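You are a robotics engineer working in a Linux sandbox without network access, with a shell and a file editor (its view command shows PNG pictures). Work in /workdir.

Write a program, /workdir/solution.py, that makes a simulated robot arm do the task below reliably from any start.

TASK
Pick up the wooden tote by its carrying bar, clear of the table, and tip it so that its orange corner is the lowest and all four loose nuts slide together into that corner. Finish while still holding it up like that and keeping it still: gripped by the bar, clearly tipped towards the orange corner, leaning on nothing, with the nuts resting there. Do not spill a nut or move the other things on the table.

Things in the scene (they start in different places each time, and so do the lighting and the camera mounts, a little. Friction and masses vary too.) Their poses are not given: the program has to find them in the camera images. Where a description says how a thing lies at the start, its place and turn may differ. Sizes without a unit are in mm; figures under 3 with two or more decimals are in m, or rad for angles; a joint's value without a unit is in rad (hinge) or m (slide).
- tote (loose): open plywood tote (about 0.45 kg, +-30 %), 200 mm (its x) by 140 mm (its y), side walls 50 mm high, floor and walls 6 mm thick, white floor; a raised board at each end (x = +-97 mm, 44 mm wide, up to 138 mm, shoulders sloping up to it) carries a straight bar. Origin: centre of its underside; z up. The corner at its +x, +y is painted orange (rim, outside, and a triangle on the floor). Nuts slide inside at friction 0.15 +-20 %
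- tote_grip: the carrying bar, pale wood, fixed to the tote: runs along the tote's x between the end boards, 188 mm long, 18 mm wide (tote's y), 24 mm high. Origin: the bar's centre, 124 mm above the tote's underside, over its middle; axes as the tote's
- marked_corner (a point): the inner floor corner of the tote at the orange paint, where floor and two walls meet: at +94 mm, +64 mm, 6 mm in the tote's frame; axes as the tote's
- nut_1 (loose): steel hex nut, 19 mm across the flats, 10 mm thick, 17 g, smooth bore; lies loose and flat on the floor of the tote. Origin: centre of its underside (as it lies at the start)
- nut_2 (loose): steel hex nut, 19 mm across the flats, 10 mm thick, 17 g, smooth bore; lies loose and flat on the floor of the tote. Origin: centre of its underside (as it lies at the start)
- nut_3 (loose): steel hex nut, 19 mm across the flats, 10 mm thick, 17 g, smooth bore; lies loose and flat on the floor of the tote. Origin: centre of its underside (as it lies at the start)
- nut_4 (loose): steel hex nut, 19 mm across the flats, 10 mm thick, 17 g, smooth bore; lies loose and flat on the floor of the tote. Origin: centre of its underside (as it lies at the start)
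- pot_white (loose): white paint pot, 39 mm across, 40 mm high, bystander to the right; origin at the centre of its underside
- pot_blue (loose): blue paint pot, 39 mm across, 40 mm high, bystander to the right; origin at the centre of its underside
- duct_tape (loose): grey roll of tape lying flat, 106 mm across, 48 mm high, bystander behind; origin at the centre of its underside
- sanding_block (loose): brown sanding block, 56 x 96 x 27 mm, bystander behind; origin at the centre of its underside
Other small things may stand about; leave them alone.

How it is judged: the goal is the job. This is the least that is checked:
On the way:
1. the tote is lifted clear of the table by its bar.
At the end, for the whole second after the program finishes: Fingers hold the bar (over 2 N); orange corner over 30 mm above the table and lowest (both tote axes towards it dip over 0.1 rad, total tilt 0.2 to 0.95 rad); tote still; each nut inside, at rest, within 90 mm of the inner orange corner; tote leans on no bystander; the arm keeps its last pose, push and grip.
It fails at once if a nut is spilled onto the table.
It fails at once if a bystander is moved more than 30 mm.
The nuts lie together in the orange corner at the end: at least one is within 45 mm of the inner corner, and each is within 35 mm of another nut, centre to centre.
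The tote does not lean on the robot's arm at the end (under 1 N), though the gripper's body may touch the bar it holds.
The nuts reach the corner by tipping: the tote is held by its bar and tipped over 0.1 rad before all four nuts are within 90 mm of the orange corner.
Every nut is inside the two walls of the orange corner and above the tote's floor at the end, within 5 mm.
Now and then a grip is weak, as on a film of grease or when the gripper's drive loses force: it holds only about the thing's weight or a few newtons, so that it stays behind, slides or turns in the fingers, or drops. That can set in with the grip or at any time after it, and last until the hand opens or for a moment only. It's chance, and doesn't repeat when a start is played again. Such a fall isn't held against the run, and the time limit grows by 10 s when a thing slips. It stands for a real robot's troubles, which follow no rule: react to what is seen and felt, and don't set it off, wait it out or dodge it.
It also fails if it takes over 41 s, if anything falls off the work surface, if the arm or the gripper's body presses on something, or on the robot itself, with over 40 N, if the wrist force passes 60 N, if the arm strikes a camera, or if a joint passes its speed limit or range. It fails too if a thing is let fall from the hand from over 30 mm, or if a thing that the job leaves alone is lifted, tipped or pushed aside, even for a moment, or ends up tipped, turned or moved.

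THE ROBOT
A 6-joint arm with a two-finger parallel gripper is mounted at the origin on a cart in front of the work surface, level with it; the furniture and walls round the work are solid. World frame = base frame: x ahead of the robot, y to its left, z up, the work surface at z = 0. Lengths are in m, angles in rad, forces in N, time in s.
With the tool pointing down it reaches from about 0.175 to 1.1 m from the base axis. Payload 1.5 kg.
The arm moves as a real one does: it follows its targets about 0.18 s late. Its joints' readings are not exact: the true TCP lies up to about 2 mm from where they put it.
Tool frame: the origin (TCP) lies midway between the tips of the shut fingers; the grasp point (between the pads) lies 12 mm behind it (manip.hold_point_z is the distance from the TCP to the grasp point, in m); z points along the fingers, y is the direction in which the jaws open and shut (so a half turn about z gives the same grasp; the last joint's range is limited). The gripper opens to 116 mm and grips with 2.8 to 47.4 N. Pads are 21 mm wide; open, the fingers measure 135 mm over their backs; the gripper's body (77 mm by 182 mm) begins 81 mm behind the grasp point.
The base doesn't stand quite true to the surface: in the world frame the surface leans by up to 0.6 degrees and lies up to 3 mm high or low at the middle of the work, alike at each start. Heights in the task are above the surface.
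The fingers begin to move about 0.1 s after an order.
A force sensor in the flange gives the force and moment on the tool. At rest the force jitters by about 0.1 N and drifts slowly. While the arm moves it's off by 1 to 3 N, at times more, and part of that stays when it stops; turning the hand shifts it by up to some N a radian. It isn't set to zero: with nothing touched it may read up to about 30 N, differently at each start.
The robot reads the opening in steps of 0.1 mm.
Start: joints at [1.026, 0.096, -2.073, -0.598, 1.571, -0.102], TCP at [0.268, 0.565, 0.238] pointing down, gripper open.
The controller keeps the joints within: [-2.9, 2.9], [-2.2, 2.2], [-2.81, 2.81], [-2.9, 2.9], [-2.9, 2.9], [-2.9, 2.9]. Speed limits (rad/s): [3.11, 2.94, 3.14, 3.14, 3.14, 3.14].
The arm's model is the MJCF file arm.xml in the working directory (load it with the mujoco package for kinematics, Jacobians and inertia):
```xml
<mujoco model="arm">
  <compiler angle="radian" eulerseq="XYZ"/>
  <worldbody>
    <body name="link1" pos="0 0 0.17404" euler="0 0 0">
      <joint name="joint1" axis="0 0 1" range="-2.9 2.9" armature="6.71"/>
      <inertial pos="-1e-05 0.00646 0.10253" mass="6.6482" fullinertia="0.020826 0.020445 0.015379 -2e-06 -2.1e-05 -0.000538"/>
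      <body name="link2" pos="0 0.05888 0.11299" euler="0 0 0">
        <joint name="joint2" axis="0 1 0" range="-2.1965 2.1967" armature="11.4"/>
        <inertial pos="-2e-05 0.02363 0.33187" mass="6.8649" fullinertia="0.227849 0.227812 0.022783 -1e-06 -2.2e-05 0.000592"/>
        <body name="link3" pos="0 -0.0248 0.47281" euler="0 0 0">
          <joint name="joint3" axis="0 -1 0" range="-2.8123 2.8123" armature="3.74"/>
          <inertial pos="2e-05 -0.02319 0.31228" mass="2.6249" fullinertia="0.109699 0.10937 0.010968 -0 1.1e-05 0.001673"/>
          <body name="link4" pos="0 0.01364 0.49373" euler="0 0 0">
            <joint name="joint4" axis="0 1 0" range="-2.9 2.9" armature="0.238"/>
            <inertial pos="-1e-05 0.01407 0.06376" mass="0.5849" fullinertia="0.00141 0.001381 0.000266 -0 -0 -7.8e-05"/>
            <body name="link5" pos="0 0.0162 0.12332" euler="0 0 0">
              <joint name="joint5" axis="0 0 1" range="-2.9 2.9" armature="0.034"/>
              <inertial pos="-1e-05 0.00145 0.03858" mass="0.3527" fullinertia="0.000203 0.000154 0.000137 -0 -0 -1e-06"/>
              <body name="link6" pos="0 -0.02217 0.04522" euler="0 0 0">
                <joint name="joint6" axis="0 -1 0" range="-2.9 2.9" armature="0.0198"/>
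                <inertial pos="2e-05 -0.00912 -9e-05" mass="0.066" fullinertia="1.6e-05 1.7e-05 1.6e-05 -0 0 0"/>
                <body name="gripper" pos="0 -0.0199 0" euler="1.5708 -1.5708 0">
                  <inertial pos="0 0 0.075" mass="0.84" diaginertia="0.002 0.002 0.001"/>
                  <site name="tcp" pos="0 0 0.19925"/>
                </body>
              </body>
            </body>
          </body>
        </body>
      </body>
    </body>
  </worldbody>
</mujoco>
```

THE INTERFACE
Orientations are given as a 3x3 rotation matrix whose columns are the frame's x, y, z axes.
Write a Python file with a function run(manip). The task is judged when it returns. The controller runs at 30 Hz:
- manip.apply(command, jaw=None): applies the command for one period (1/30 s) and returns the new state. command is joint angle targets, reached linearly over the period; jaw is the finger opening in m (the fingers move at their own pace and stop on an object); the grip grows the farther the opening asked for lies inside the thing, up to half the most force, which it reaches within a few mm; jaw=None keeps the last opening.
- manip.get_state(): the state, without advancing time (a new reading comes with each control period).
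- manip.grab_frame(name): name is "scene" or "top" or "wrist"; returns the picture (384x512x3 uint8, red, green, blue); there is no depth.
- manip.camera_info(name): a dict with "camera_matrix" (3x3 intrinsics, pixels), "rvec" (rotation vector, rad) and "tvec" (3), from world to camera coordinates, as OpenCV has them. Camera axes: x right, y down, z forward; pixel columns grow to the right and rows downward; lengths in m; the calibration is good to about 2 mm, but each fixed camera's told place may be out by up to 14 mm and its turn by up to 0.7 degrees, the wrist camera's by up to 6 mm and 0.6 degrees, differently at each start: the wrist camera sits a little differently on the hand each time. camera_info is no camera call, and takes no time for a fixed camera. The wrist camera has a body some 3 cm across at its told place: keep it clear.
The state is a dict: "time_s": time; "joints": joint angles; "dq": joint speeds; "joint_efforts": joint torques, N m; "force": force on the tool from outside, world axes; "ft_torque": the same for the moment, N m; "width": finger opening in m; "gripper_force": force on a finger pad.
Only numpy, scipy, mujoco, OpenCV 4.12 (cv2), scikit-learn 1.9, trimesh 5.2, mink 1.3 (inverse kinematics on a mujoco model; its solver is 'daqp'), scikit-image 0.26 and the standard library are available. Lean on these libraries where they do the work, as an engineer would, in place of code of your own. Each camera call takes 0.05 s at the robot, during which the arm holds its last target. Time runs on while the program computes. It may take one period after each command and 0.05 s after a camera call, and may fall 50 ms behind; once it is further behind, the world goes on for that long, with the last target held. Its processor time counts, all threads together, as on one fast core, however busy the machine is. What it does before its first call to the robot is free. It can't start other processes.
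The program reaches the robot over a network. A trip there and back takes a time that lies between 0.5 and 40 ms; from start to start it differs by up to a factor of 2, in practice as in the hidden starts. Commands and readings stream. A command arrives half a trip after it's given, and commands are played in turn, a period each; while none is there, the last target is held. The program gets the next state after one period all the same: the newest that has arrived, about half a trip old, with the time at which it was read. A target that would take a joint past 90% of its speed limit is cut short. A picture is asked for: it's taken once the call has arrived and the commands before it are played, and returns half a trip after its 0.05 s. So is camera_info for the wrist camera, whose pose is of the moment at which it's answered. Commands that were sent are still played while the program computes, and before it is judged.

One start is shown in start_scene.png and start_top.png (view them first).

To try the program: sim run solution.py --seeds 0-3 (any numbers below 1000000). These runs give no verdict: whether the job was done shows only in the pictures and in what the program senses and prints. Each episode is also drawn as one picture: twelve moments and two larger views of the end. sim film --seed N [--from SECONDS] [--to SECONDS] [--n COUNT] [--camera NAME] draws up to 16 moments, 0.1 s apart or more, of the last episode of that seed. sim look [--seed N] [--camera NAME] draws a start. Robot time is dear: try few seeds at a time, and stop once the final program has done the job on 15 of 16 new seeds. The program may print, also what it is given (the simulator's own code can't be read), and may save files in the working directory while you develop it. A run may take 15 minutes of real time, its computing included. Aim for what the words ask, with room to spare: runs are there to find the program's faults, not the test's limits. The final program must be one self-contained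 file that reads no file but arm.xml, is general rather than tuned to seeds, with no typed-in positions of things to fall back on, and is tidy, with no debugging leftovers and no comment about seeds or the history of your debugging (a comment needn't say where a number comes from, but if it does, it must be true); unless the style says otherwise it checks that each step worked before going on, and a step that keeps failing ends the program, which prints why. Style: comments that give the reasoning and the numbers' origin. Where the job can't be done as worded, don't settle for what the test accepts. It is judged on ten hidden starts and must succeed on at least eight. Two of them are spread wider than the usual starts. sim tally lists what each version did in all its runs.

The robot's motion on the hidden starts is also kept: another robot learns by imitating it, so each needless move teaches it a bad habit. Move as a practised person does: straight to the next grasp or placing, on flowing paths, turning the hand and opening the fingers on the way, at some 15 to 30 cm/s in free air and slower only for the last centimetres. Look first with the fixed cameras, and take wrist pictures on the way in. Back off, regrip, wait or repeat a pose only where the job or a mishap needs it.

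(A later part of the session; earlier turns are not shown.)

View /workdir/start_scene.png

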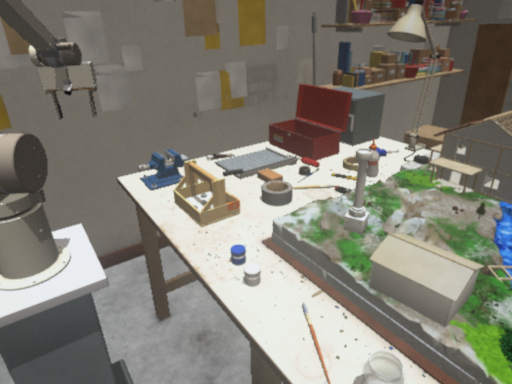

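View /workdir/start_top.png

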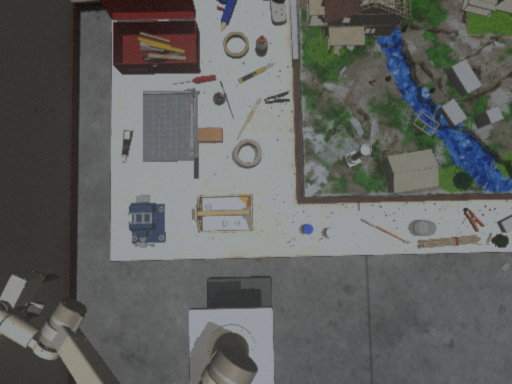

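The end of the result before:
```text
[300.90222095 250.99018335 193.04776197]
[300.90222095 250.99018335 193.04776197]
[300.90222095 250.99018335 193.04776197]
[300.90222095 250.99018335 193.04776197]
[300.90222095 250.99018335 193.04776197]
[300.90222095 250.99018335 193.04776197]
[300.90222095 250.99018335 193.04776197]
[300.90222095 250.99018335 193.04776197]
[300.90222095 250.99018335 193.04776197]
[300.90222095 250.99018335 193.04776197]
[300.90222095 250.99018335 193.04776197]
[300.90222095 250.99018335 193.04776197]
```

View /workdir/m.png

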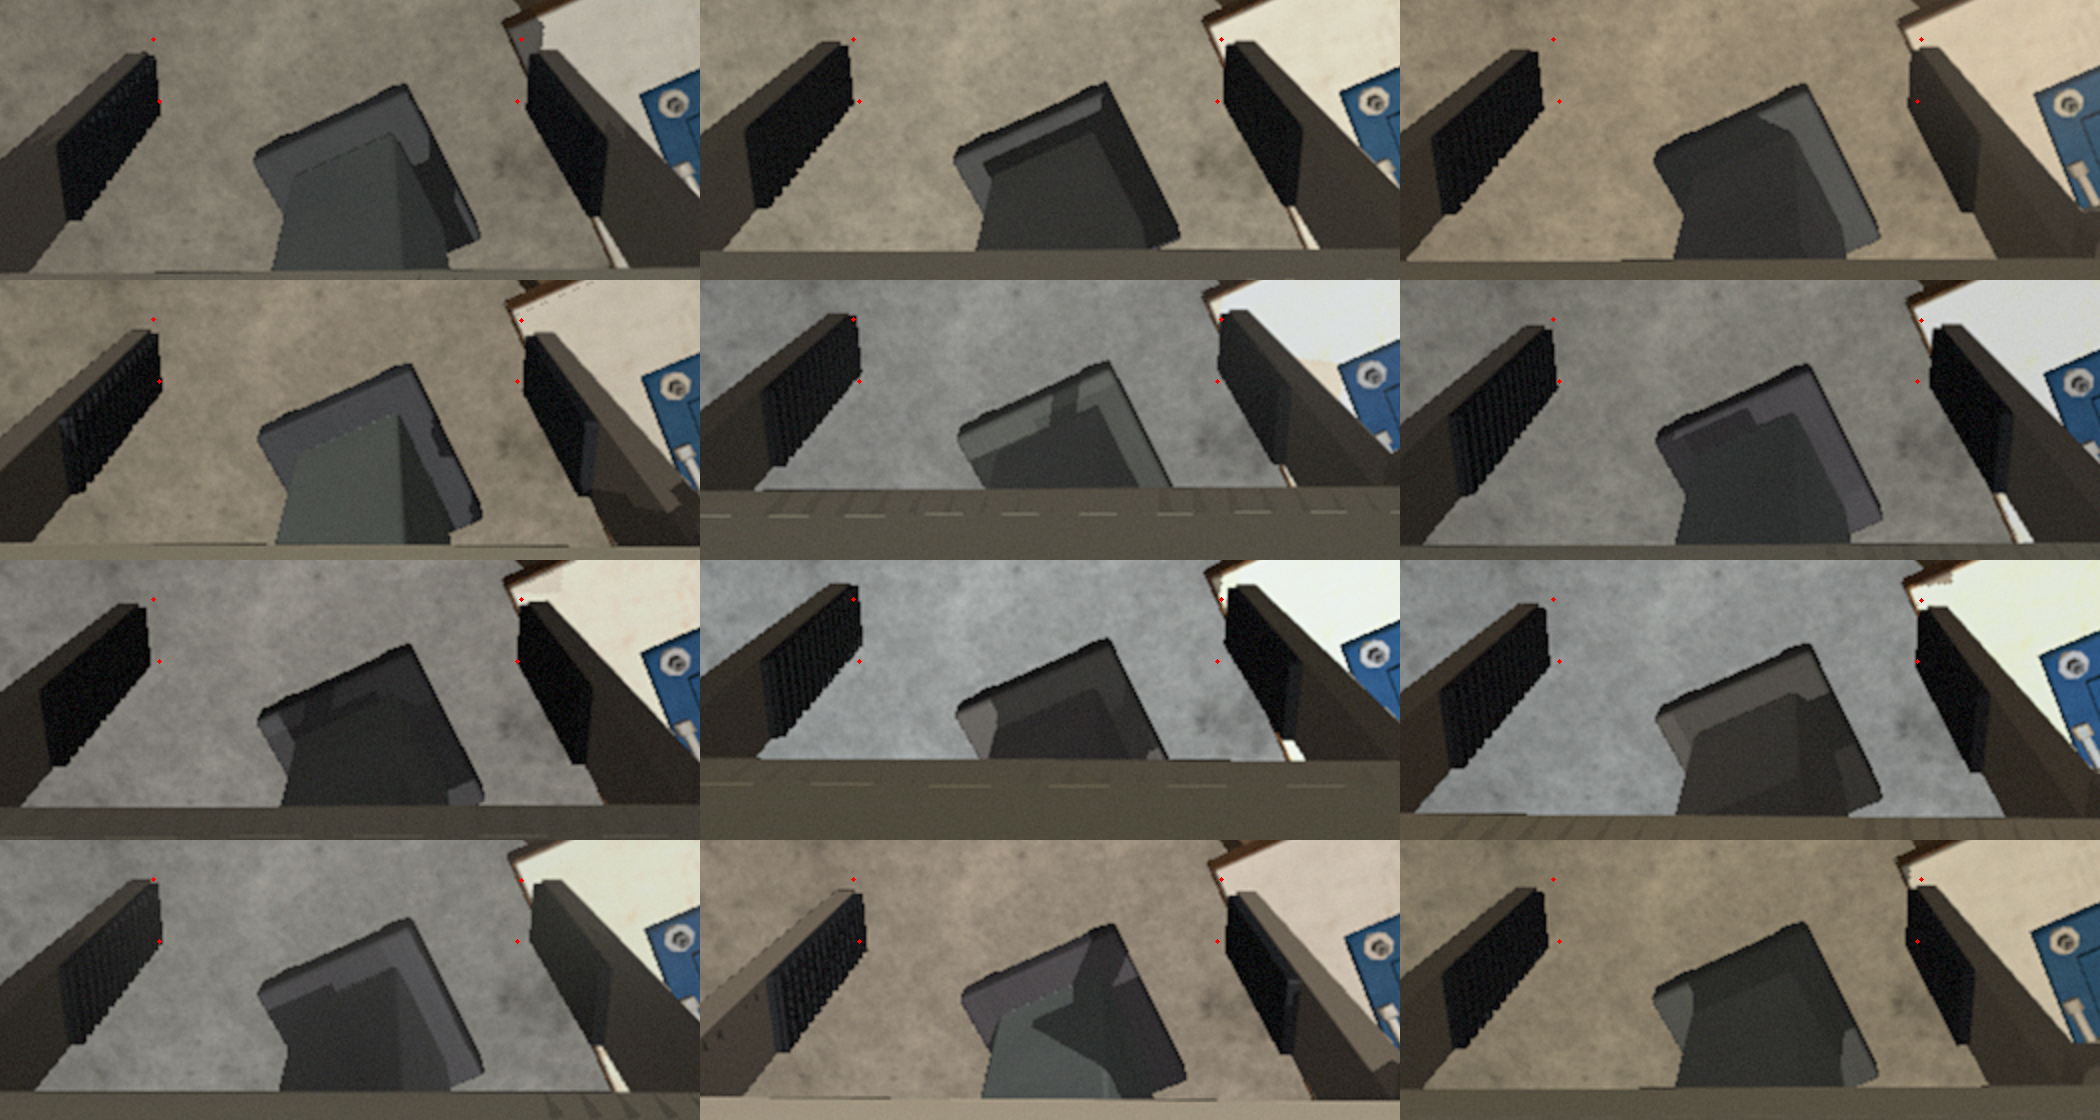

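```bash
cd /workdir; cat > p1.py <<'E'
import cv2
import mink
import mujoco
import numpy as np
from scipy.ndimage import map_coordinates
from scipy.spatial.transform import Rotation

HALF_X, HALF_Y, WALL, RIM_Z, FLOOR_Z = 0.100, 0.070, 0.006, 0.050, 0.006
BAR_Z, BAR_TOP, BAR_HALF_W, BAR_HALF_L = 0.124, 0.136, 0.009, 0.094
CORNER = np.array([0.094, 0.064, 0.006])
DT = 1 / 30

def pose(rot=np.eye(3), pos=(0, 0, 0)):
    T = np.eye(4)
    T[:3, :3], T[:3, 3] = rot, pos
    return T

def turn(vec):
    return Rotation.from_rotvec(vec).as_matrix()

def carry(T, points):
    return np.asarray(points) @ T[:3, :3].T + T[:3, 3]
inv = np.linalg.inv

def camera_pose(info):
    return inv(pose(turn(np.ravel(info["rvec"])), np.ravel(info["tvec"])))

class View:
    def __init__(self, image, K, camera):
        self.K, self.camera = np.asarray(K), camera
        self.rgb = image.astype(np.float32)
        r, g, b = cv2.split(self.rgb)
        self.grey = (r + g + b) / 3
        self.warmth = (r - b) / (r + b + 20)

    def project(self, points):
        p = carry(inv(self.camera), points) @ self.K.T
        return p[..., :2] / np.maximum(p[..., 2:], 1e-3)

    def sample(self, layer, points):
        uv = self.project(points).astype(np.float32)
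        return cv2.remap(layer, uv, None, cv2.INTER_LINEAR, borderMode=cv2.BORDER_REPLICATE)

def grid(xs, ys, z):
    x, y = np.meshgrid(xs, ys, indexing="ij")
    return np.dstack([x, y, np.full_like(x, z)])

def search_tote(view, centre, reach):
    step = 0.003
    xs, ys = (np.arange(c - r, c + r, step) for c, r in zip(centre, reach))
    at_bar = view.sample(view.warmth, grid(xs, ys, BAR_TOP))
    at_rim = view.sample(view.warmth, grid(xs, ys, RIM_Z))
    span = np.arange(-46, 47) * step
    cells = grid(span, span, 0)
    def contrast(layer, warm, cool):
        return cv2.filter2D(layer, -1, (warm / warm.sum() - cool / cool.sum()).astype(np.float32))
    best = (-np.inf, None)
    for yaw in np.radians(np.arange(0, 180, 5)):
        x, y, _ = np.moveaxis(cells @ turn([0, 0, yaw]), 2, 0)
        along = abs(x) < 0.085
        beyond = np.maximum(abs(x) - HALF_X, abs(y) - HALF_Y)
        bar = np.minimum(*[contrast(at_bar, along & (abs(y) < BAR_HALF_W), along & (abs(y - side) < 0.008)) for side in (-0.026, 0.026)])
        rim = contrast(at_rim, abs(beyond + 0.004) < 0.004, abs(beyond - 0.010) < 0.004)
        score = np.sqrt(np.maximum(bar, 0) * np.maximum(rim, 0))
        i, j = np.unravel_index(score.argmax(), score.shape)
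        if score[i, j] > best[0]:
            best = (score[i, j], pose(turn([0, 0, yaw]), (xs[i], ys[j], 0)))
    return best

def orange_lead(view, tote):
    a = np.linspace(0.004, 0.030, 10)
    inset = grid(a, a, 0)
    keep = inset.sum(2) < 0.038
    v = [np.median(view.sample(view.warmth, carry(tote, (CORNER - inset) * [s, s, 1]))[keep]) for s in (1, -1)]
    return v[0] - v[1]
E
cat > draw.py <<'E'
from p1 import *
def draw(v,T,s=1):
    im=cv2.resize(v.rgb.astype(np.uint8),None,fx=s,fy=s,interpolation=cv2.INTER_CUBIC)
    for hx,hy,z in((.1,.07,.05),(.094,.009,.136),(.094,.064,.006)):
        u=(v.project(carry(T,[[hx,hy,z],[-hx,hy,z],[-hx,-hy,z],[hx,-hy,z]]))+.5)*s-.5
        cv2.polylines(im,[(u*16).astype(np.int32)],True,(0,255,0),1,cv2.LINE_AA,4)
    cv2.circle(im,tuple(int(a) for a in u[0]),4,(255,0,255),1)
    return im
def tile(t,n,f='m.png'):
    t=t+[t[0]*0]*(-len(t)%n)
    cv2.imwrite(f,np.vstack([np.hstack(t[i:i+n]) for i in range(0,len(t),n)])[...,::-1])
E
cat > t1.py <<'E'
from draw import *
import pickle,glob,time
t=[]
for f in sorted(glob.glob('data/c_*')):
    im,i=pickle.load(open(f,'rb'))['top'];t0=time.process_time()
    v=View(im,i['camera_matrix'],camera_pose(i));s,T=search_tote(v,(.58,0),(.36,.5));o=orange_lead(v,T)
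    print(s,T[:2,3],o,time.process_time()-t0)
    if o<0:T=T@pose(turn([0,0,np.pi]))
    t.append(draw(v,T,3)[450:810,525:945])
tile(t,4)
E
OMP_NUM_THREADS=1 python t1.py
```

View /workdir/m.png

```text
0.13695304 [ 0.547 -0.029] 0.4272634 0.25635560999999996
0.15309076 [0.466 0.004] -0.40477064 0.26436194
0.14693704 [ 0.595 -0.086] 0.46491328 0.2607626900000001
0.14733289 [ 0.484 -0.122] -0.4846426 0.26195323000000004
0.12233761 [0.499 0.049] 0.42702332 0.2669747200000001
0.108324744 [ 0.601 -0.062] -0.32970557 0.25764105999999987
0.14166455 [ 0.577 -0.014] -0.41000327 0.25003699999999984
0.13382529 [ 0.568 -0.068] 0.4434204 0.2641812899999998
0.1564388 [0.475 0.037] 0.39372632 0.2639220400000002
0.1388375 [ 0.535 -0.11 ] 0.3602094 0.26653021
0.14869781 [0.448 0.022] -0.434251 0.26366983
0.123280704 [ 0.469 -0.077] -0.34997636 0.26710160000000016
```

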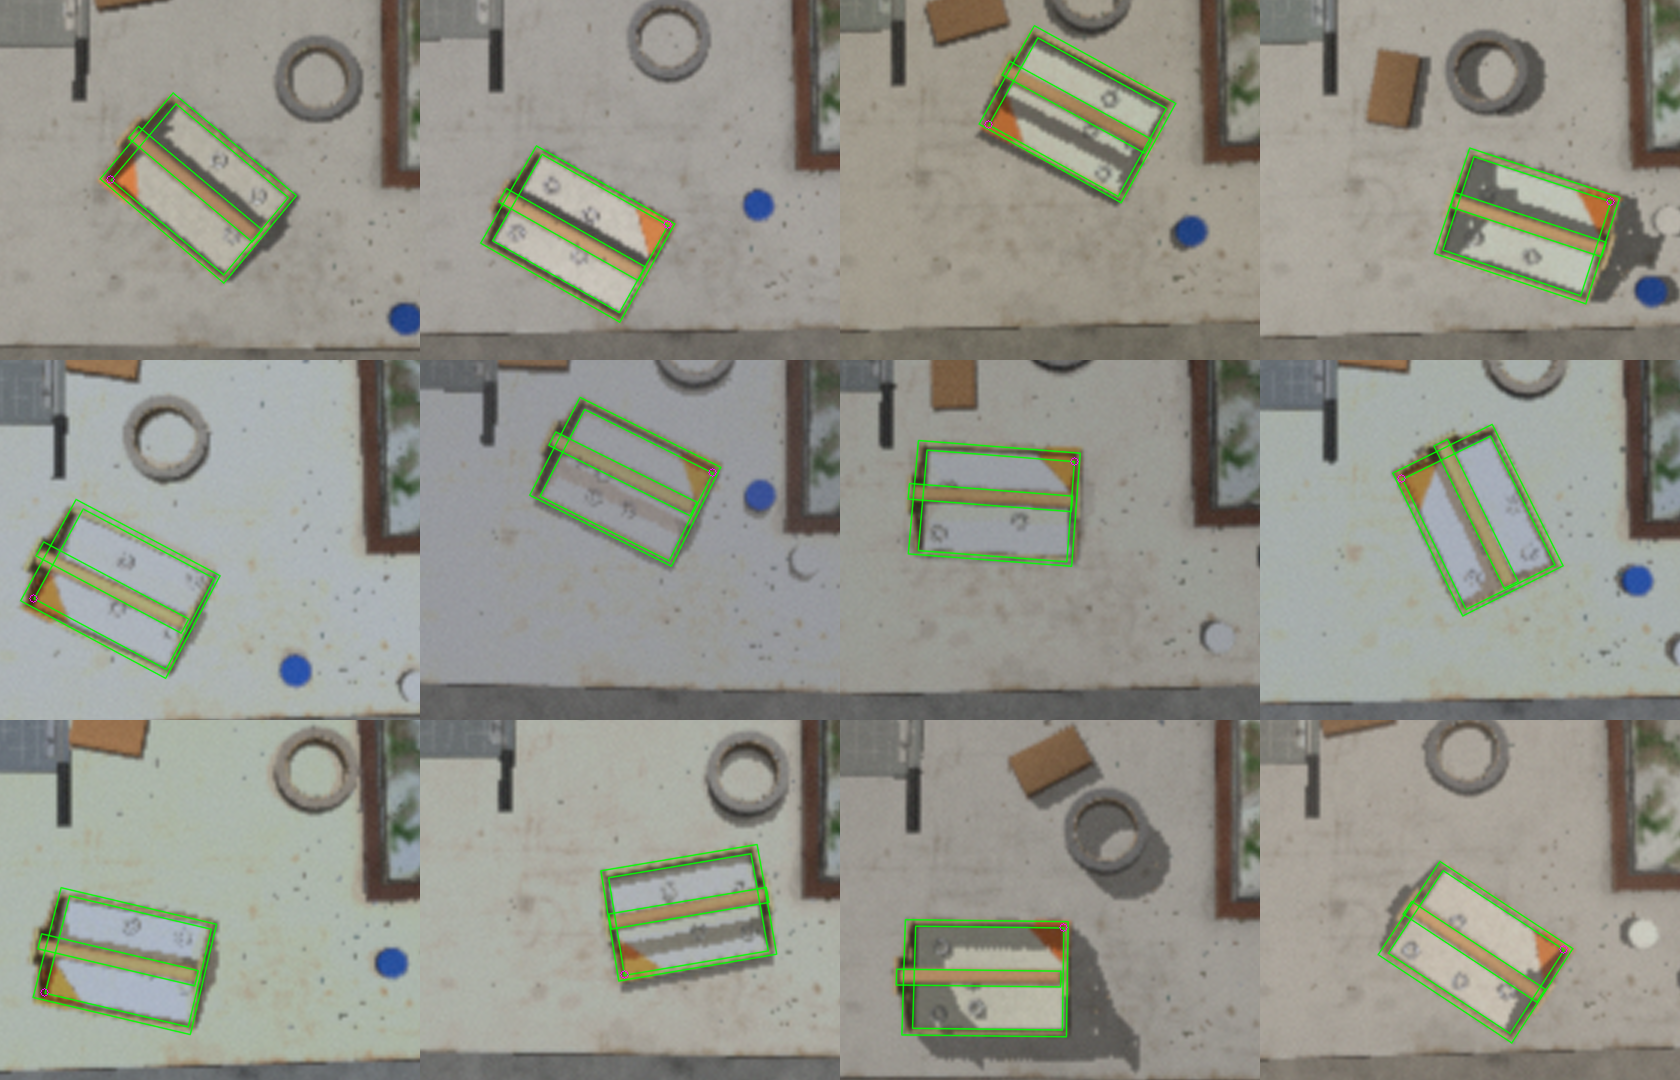

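```bash
cd /workdir; cat p1.py > dev.py; cat >> dev.py <<'E'
import pickle,time
def run(m):
    model=mujoco.MjModel.from_xml_path('arm.xml');cfg=mink.Configuration(model);fkc=mink.Configuration(model)
    task=mink.FrameTask('tcp','site',1.0,0.3)
    def fk(q):
        fkc.update(q);return fkc.get_transform_frame_to_world('tcp','site').as_matrix()
    def ik(T):
        task.set_target(mink.SE3.from_matrix(T))
        for _ in range(3): cfg.integrate_inplace(mink.solve_ik(cfg,[task],1,'daqp',damping=1e-6),1)
        return cfg.q.copy()
    s=m.get_state();cfg.update(s['joints']);cur=[fk(s['joints'])]
    wi=m.camera_info('wrist');eye=inv(cur[0])@camera_pose(wi)
    L=[];P=[]
    def move(T,d,jaw=None):
        A=cur[0];n=int(d*30);rv=Rotation.from_matrix(T[:3,:3]@A[:3,:3].T).as_rotvec()
        for k in range(1,n+1):
            u=k/n;u=u*u*(3-2*u);X=pose(turn(rv*u)@A[:3,:3],A[:3,3]*(1-u)+T[:3,3]*u)
            s=m.apply(ik(X),jaw);s['cmd']=X;s['T']=fk(s['joints']);L.append(s)
        cur[0]=T
    def pic():
        t0=m.get_state()['time_s'];im=m.grab_frame('wrist');s=m.get_state();print(t0,s['time_s'])
        P.append((im,wi['camera_matrix'],fk(s['joints'])@eye));return View(*P[-1])
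    pic()
    i=m.camera_info('top');v=View(m.grab_frame('top'),i['camera_matrix'],camera_pose(i))
    def find(v,c,r):
        sc,T=search_tote(v,c,r);o=orange_lead(v,T);print(sc,o,T[:2,3])
        return T if o>0 else T@pose(turn([0,0,np.pi]))
    T=find(v,(.58,0),(.36,.5))
    sg=np.sign(T[:3,0]@cur[0][:3,0]);print('side',sg)
    G=pose(np.diag([sg,-sg,-1]),(-.02,0,.124-.018));up=lambda z:pose(pos=(0,0,z))
    move(up(.1)@T@G,2.8,.07);move(cur[0],.4);v=pic();T=find(v,T[:2,3],(.2,.2))
    move(up(.05)@T@G,.5);move(cur[0],.3);pic()
    move(T@G,.6);move(cur[0],.2);move(cur[0],1,0.0);pic()
    move(up(.06)@T@G,.8);move(cur[0],.3);pic()
    Tt=up(.13)@T@pose(turn(np.array([-1,1,0])*.36))
    move(Tt@G,2);move(cur[0],.8);pic();move(cur[0],1);pic()
    pickle.dump(dict(L=L,P=P,T=T,G=G,eye=eye),open('data/d_%d.pkl'%(time.time()*1000),'wb'))
E
sim run dev.py --seeds 2-4
cat > t2.py <<'E'
from draw import *
import pickle,glob
t=[]
for f in sorted(glob.glob('data/d_*')):
    d=pickle.load(open(f,'rb'))
    for k in (1,3,4,6):
        v=View(*d['P'][k]);t.append(draw(v,d['T'] if k<4 else v.camera@inv(d['eye'])@inv(d['G'])))
tile(t,4)
E
python t2.py
```

View /workdir/m.png

```text
seed 2: ran (13.0 s, 0.47 s of it while the program computed)
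  peaks (forces smoothed over 0.04 s; joint_speed as a share of its limit): {'wrist_N': 5.25, 'joint_speed': 0.29}
  printed:
    0.0083 0.0667
    0.1475552 -0.4835633 [ 0.484 -0.122]
    side -1.0
    3.6333 3.6917
    0.20708466 -0.84166944 [ 0.473 -0.13 ]
    4.6667 4.7333
    6.5333 6.5917
    7.6917 7.7583
    10.5583 10.625
    11.625 11.6917
seed 3: ran (12.97 s, 0.47 s of it while the program computed)
  peaks (forces smoothed over 0.04 s; joint_speed as a share of its limit): {'wrist_N': 5.65, 'joint_speed': 0.22}
  printed:
    0.0083 0.0667
    0.15393506 -0.40736097 [0.466 0.004]
    side -1.0
    3.625 3.6833
    0.1812698 -0.8359557 [0.467 0.017]
    4.6583 4.7167
    6.5167 6.575
    7.675 7.7417
    10.5417 10.6083
    11.6083 11.675
seed 4: ran (12.97 s, 0.46 s of it while the program computed)
  peaks (forces smoothed over 0.04 s; joint_speed as a share of its limit): {'wrist_N': 6.61, 'joint_speed': 0.21}
  printed:
    0.0083 0.0667
    0.12139636 0.4332255 [0.499 0.049]
    side 1.0
    3.6167 3.6833
    0.17205147 0.8068007 [0.506 0.044]
    4.65 4.7167
    6.5167 6.5833
    7.6833 7.75
    10.55 10.6167
    11.6167 11.675
seed 2 drawn, picture: /workdir/pics/film_15_2.png
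seed 3 drawn, picture: /workdir/pics/film_15_3.png
seed 4 drawn, picture: /workdir/pics/film_15_4.png
3 run
```

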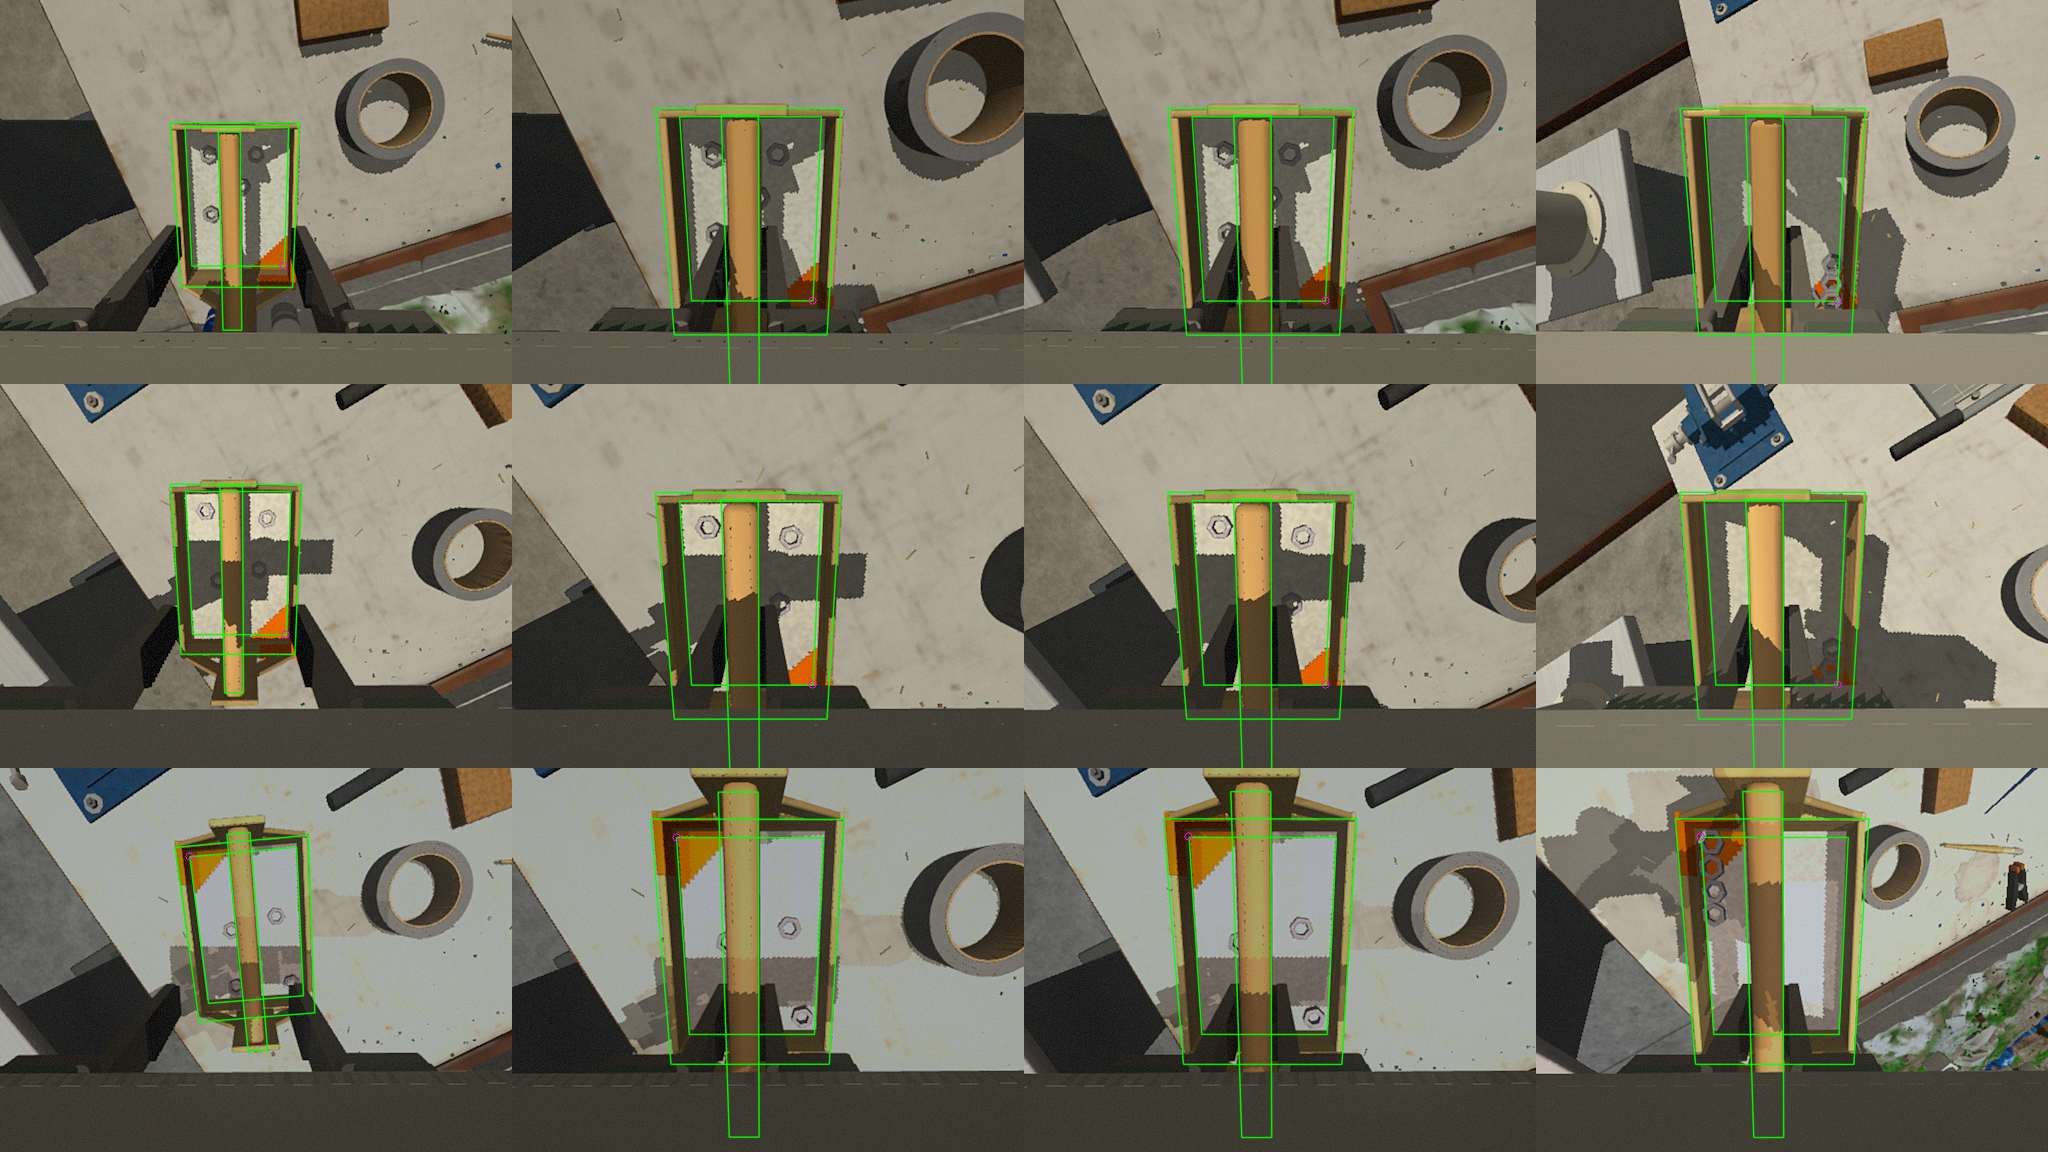

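View /workdir/pics/film_15_2.png

```bash
cd /workdir; cat > t3.py <<'E'
import pickle,glob,numpy as np
np.set_printoptions(precision=3,suppress=True,linewidth=200)
for f in sorted(glob.glob('data/d_*'))[::2]:
    d=pickle.load(open(f,'rb'));L=d['L'];z=L[150]
    for s in L[140::5]: print('%.2f'%s['time_s'],s['T'][:3,3],(s['T']-s['cmd'])[:3,3],s['force']-z['force'],s['ft_torque']-z['ft_torque'],'%.4f %.1f'%(s['width'],s['gripper_force']))
    print(s['joints'])
E
python t3.py
```

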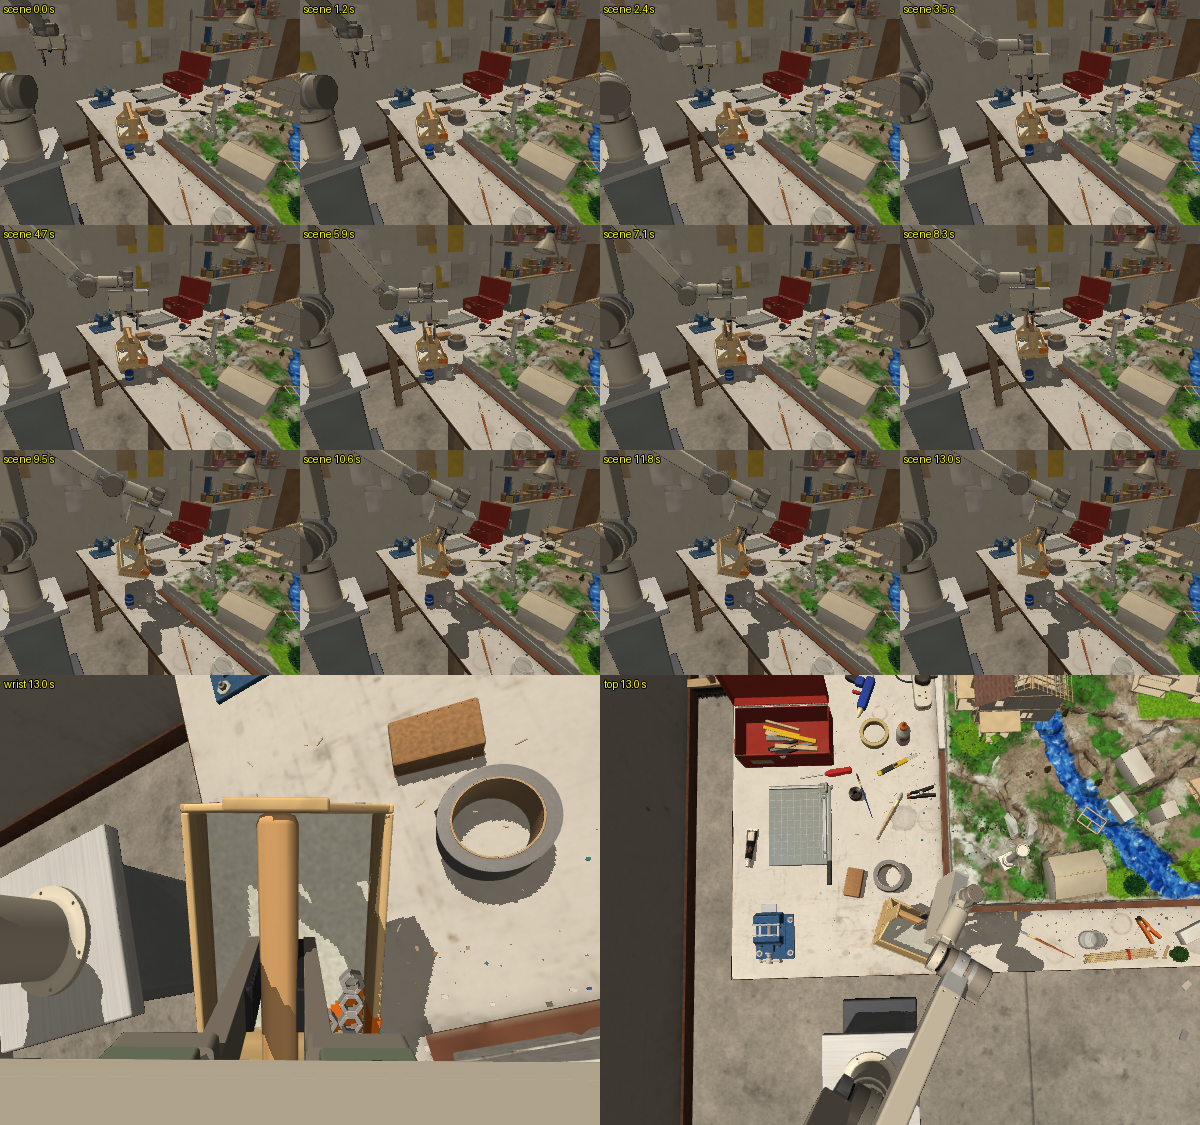

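```text
5.43 [ 0.479 -0.111  0.109] [-0.001  0.     0.003] [-0.08   0.722 -0.577] [ 0.008 -0.005  0.008] 0.0699 0.0
5.60 [ 0.479 -0.111  0.106] [-0.  0. -0.] [-0.01   0.598 -0.462] [ 0.011  0.006 -0.   ] 0.0699 0.0
5.77 [ 0.48  -0.111  0.106] [ 0. -0.  0.] [0. 0. 0.] [0. 0. 0.] 0.0599 0.0
5.93 [ 0.48  -0.111  0.106] [ 0. -0.  0.] [-0.052  0.281 -0.018] [ 0.004 -0.011  0.003] 0.0385 0.0
6.10 [ 0.48  -0.111  0.106] [ 0. -0.  0.] [ 1.9   -0.415 -3.874] [-0.172 -0.308 -0.   ] 0.0179 23.7
6.27 [ 0.48  -0.111  0.106] [ 0. -0.  0.] [ 0.149  0.265 -2.002] [-0.025 -0.038  0.001] 0.0179 23.6
6.43 [ 0.48  -0.111  0.106] [ 0. -0.  0.] [-0.021  0.15  -1.921] [-0.024 -0.02   0.008] 0.0179 23.6
6.66 [ 0.48  -0.111  0.106] [ 0.    -0.    -0.001] [-1.44   0.676  3.948] [ 0.085  0.241 -0.015] 0.0179 23.6
6.83 [ 0.48  -0.111  0.106] [ 0.    -0.    -0.012] [ 0.805 -0.102 -1.888] [-0.057 -0.206  0.012] 0.0179 23.6
6.99 [ 0.476 -0.11   0.112] [-0.004  0.002 -0.024] [ 0.029 -0.218 -5.475] [0.    0.007 0.007] 0.0179 23.6
7.16 [ 0.475 -0.109  0.129] [-0.005  0.002 -0.025] [ 0.216  0.252 -4.869] [ 0.08  -0.059  0.003] 0.0179 23.6
7.33 [ 0.476 -0.11   0.148] [-0.004  0.001 -0.017] [-0.369  0.548 -5.256] [ 0.025 -0.023  0.017] 0.0179 23.6
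7.49 [ 0.478 -0.111  0.161] [-0.001  0.001 -0.005] [ 0.014  0.439 -4.509] [ 0.048 -0.041  0.009] 0.0179 23.6
7.66 [ 0.479 -0.111  0.165] [-0.     0.    -0.001] [ 0.316  0.246 -5.177] [ 0.056 -0.034  0.005] 0.0179 23.6
7.89 [ 0.479 -0.111  0.165] [-0.001  0.001 -0.002] [ 0.139 -0.069 -5.6  ] [ 0.05  -0.016  0.006] 0.0179 23.6
8.06 [ 0.479 -0.111  0.166] [-0.002  0.003 -0.004] [ 0.037  0.871 -4.955] [ 0.093 -0.027  0.02 ] 0.0179 23.6
8.22 [ 0.481 -0.114  0.169] [-0.002  0.004 -0.006] [-0.311  0.109 -5.514] [ 0.014 -0.055 -0.   ] 0.0179 23.6
8.39 [ 0.483 -0.117  0.174] [-0.003  0.005 -0.007] [ 0.504  0.438 -5.696] [-0.067 -0.077  0.012] 0.0179 23.6
8.56 [ 0.485 -0.122  0.182] [-0.003  0.006 -0.007] [-0.013  0.401 -6.02 ] [-0.142 -0.104  0.008] 0.0179 23.6
8.72 [ 0.488 -0.128  0.191] [-0.002  0.006 -0.005] [ 0.987  0.334 -6.147] [-0.231 -0.153  0.017] 0.0179 23.6
8.89 [ 0.491 -0.134  0.199] [-0.003  0.006 -0.005] [ 0.063  0.414 -5.514] [-0.324 -0.19   0.002] 0.0179 23.7
9.06 [ 0.494 -0.14   0.207] [-0.003  0.006 -0.005] [ 0.347  0.176 -5.164] [-0.446 -0.279 -0.019] 0.0179 23.7
9.22 [ 0.496 -0.146  0.214] [-0.002  0.005 -0.004] [ 0.639  0.045 -6.645] [-0.511 -0.246  0.02 ] 0.0179 23.7
9.39 [ 0.499 -0.152  0.221] [-0.002  0.004 -0.003] [-0.006 -0.585 -5.752] [-0.707 -0.262  0.027] 0.0179 23.7
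9.56 [ 0.501 -0.156  0.227] [-0.001  0.002 -0.001] [ 0.197 -0.064 -5.464] [-0.668 -0.388 -0.004] 0.0179 23.7
9.72 [ 0.502 -0.159  0.23 ] [-0.     0.001  0.001] [ 0.485 -0.102 -5.765] [-0.731 -0.402  0.004] 0.0179 23.7
9.89 [ 0.503 -0.16   0.23 ] [ 0.    -0.     0.001] [ 0.07   0.232 -6.327] [-0.763 -0.404  0.002] 0.0179 23.7
10.06 [ 0.502 -0.16   0.23 ] [-0.  0.  0.] [ 0.208  0.147 -5.676] [-0.761 -0.415 -0.003] 0.0179 23.7
10.22 [ 0.502 -0.159  0.229] [-0.  0.  0.] [ 0.376  0.126 -6.138] [-0.761 -0.419  0.004] 0.0179 23.7
10.39 [ 0.502 -0.16   0.23 ] [-0.  0.  0.] [ 0.258  0.344 -5.853] [-0.763 -0.415  0.006] 0.0179 23.7
10.56 [ 0.502 -0.16   0.229] [0. 0. 0.] [ 0.354  0.201 -5.943] [-0.772 -0.397  0.011] 0.0179 23.7
10.79 [ 0.502 -0.16   0.229] [0. 0. 0.] [ 0.142  0.08  -5.935] [-0.77  -0.412 -0.006] 0.0179 23.7
10.96 [ 0.502 -0.16   0.229] [0. 0. 0.] [ 0.333 -0.086 -6.14 ] [-0.77  -0.412  0.004] 0.0179 23.7
11.12 [ 0.502 -0.16   0.229] [ 0.  0. -0.] [ 0.345 -0.028 -5.918] [-0.766 -0.411  0.002] 0.0179 23.7
11.29 [ 0.502 -0.16   0.229] [ 0.  0. -0.] [ 0.265  0.07  -5.854] [-0.768 -0.413  0.008] 0.0179 23.7
11.46 [ 0.502 -0.16   0.229] [-0. -0.  0.] [-0.046  0.147 -5.835] [-0.773 -0.416  0.011] 0.0179 23.7
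11.62 [ 0.502 -0.16   0.229] [-0. -0.  0.] [ 0.432  0.148 -5.945] [-0.771 -0.414  0.003] 0.0179 23.7
[-0.555  0.063 -2.033 -0.088  1.841 -1.836]
5.42 [0.496 0.026 0.109] [-0.001  0.     0.003] [ 0.104  0.362 -0.111] [ 0.002 -0.007  0.011] 0.0699 0.0
5.58 [0.497 0.026 0.106] [-0. -0.  0.] [0.417 0.223 0.592] [-0.012  0.008 -0.006] 0.0699 0.0
5.75 [0.498 0.026 0.106] [ 0. -0.  0.] [0. 0. 0.] [0. 0. 0.] 0.0589 0.0
5.92 [0.498 0.026 0.106] [ 0. -0.  0.] [-0.033 -0.105 -0.048] [-0.014  0.005  0.001] 0.0375 0.0
6.08 [0.498 0.026 0.106] [ 0. -0.  0.] [ 1.364 -0.667 -1.736] [-0.145 -0.203  0.066] 0.0179 23.7
6.25 [0.498 0.026 0.106] [ 0. -0.  0.] [-0.084 -0.338 -1.267] [-0.022 -0.061  0.035] 0.0179 23.7
6.42 [0.498 0.026 0.106] [ 0. -0.  0.] [-1.611 -0.427  4.478] [-0.013  0.297  0.024] 0.0179 23.7
6.65 [0.498 0.026 0.106] [ 0.    -0.    -0.001] [-1.701 -0.106  5.465] [-0.008  0.337  0.026] 0.0179 23.7
6.82 [0.498 0.026 0.106] [ 0.    -0.    -0.012] [ 1.278 -0.133 -2.871] [-0.054 -0.254  0.02 ] 0.0179 23.7
6.98 [0.493 0.026 0.112] [-0.005  0.    -0.024] [ 0.935 -0.383 -6.614] [-0.159  0.077  0.019] 0.0179 23.7
7.15 [0.492 0.026 0.13 ] [-0.005  0.    -0.024] [ 0.267 -0.793 -5.841] [-0.113  0.017  0.005] 0.0179 23.7
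7.32 [0.494 0.026 0.148] [-0.004  0.    -0.017] [ 0.274 -0.401 -5.196] [-0.138  0.062  0.007] 0.0179 23.7
7.48 [0.496 0.026 0.162] [-0.001  0.    -0.004] [-0.339 -0.434 -4.947] [-0.091  0.021 -0.003] 0.0179 23.7
7.65 [0.497 0.026 0.165] [-0.001 -0.    -0.001] [ 0.085 -0.051 -6.045] [-0.111  0.041  0.003] 0.0179 23.7
7.88 [0.497 0.026 0.165] [-0.001 -0.001 -0.002] [ 0.638 -0.274 -6.251] [-0.109  0.037  0.015] 0.0179 23.7
8.05 [0.497 0.024 0.166] [ 0.    -0.004 -0.004] [ 0.551 -0.572 -6.151] [-0.184  0.02  -0.003] 0.0179 23.7
8.22 [0.497 0.027 0.17 ] [ 0.002 -0.006 -0.004] [-0.168 -0.036 -6.204] [-0.067  0.088 -0.001] 0.0179 23.7
8.38 [0.499 0.032 0.178] [ 0.006 -0.006 -0.003] [ 0.455 -0.429 -5.547] [ 0.05   0.009 -0.006] 0.0179 23.7
8.55 [0.494 0.037 0.182] [ 0.003 -0.006 -0.007] [-0.133 -0.423 -6.271] [ 0.156  0.155 -0.012] 0.0179 23.7
8.72 [0.492 0.043 0.188] [ 0.003 -0.006 -0.008] [-0.304  0.273 -5.968] [ 0.282  0.172 -0.028] 0.0179 23.7
8.88 [0.49  0.05  0.196] [ 0.003 -0.006 -0.008] [ 0.376  0.302 -5.182] [ 0.4    0.222 -0.019] 0.0179 23.7
9.05 [0.489 0.056 0.205] [ 0.004 -0.006 -0.006] [-1.125  0.291 -5.439] [ 0.563  0.383 -0.043] 0.0179 23.7
9.22 [0.487 0.063 0.213] [ 0.004 -0.005 -0.005] [-0.291  0.658 -5.098] [ 0.765  0.566 -0.058] 0.0179 23.7
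9.38 [0.484 0.068 0.219] [ 0.003 -0.004 -0.005] [-0.139  0.68  -5.492] [ 0.825  0.356 -0.053] 0.0179 23.7
9.55 [0.481 0.072 0.223] [ 0.001 -0.003 -0.004] [ 0.417  0.532 -5.222] [ 0.874  0.382 -0.056] 0.0179 23.7
9.72 [0.478 0.074 0.226] [-0.001 -0.002 -0.004] [-0.22   0.499 -5.596] [ 0.921  0.39  -0.065] 0.0179 23.7
9.88 [0.477 0.076 0.227] [-0.002 -0.001 -0.003] [-0.254  0.228 -5.15 ] [ 0.961  0.399 -0.057] 0.0179 23.7
10.05 [0.478 0.076 0.228] [-0.001 -0.    -0.001] [-0.928  0.698 -5.728] [ 0.967  0.399 -0.06 ] 0.0179 23.7
10.22 [0.479 0.076 0.229] [-0. -0. -0.] [-0.308  0.675 -5.428] [ 0.976  0.406 -0.062] 0.0179 23.7
10.38 [0.479 0.076 0.229] [-0. -0. -0.] [-0.313  0.46  -5.325] [ 0.974  0.411 -0.062] 0.0179 23.7
10.55 [0.479 0.076 0.229] [-0. -0. -0.] [-0.4    0.529 -5.27 ] [ 0.983  0.4   -0.071] 0.0179 23.7
10.78 [0.479 0.076 0.229] [-0. -0. -0.] [-0.577  0.515 -5.539] [ 0.978  0.421 -0.071] 0.0179 23.7
10.95 [0.479 0.076 0.229] [-0.  0. -0.] [-0.609  0.648 -5.315] [ 0.971  0.405 -0.076] 0.0179 23.7
11.12 [0.479 0.076 0.229] [-0.  0. -0.] [-0.539  0.69  -5.261] [ 0.976  0.42  -0.072] 0.0179 23.7
11.28 [0.479 0.076 0.229] [-0.  0. -0.] [-0.667  0.531 -5.413] [ 0.969  0.41  -0.076] 0.0179 23.7
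11.45 [0.479 0.076 0.229] [-0.  0. -0.] [-0.513  0.781 -5.423] [ 0.977  0.392 -0.071] 0.0179 23.7
11.62 [0.479 0.076 0.229] [-0.  0.  0.] [-0.594  0.642 -5.58 ] [ 0.972  0.411 -0.08 ] 0.0179 23.7
[ 0.268 -0.148 -2.43  -0.756  1.064 -0.879]
```

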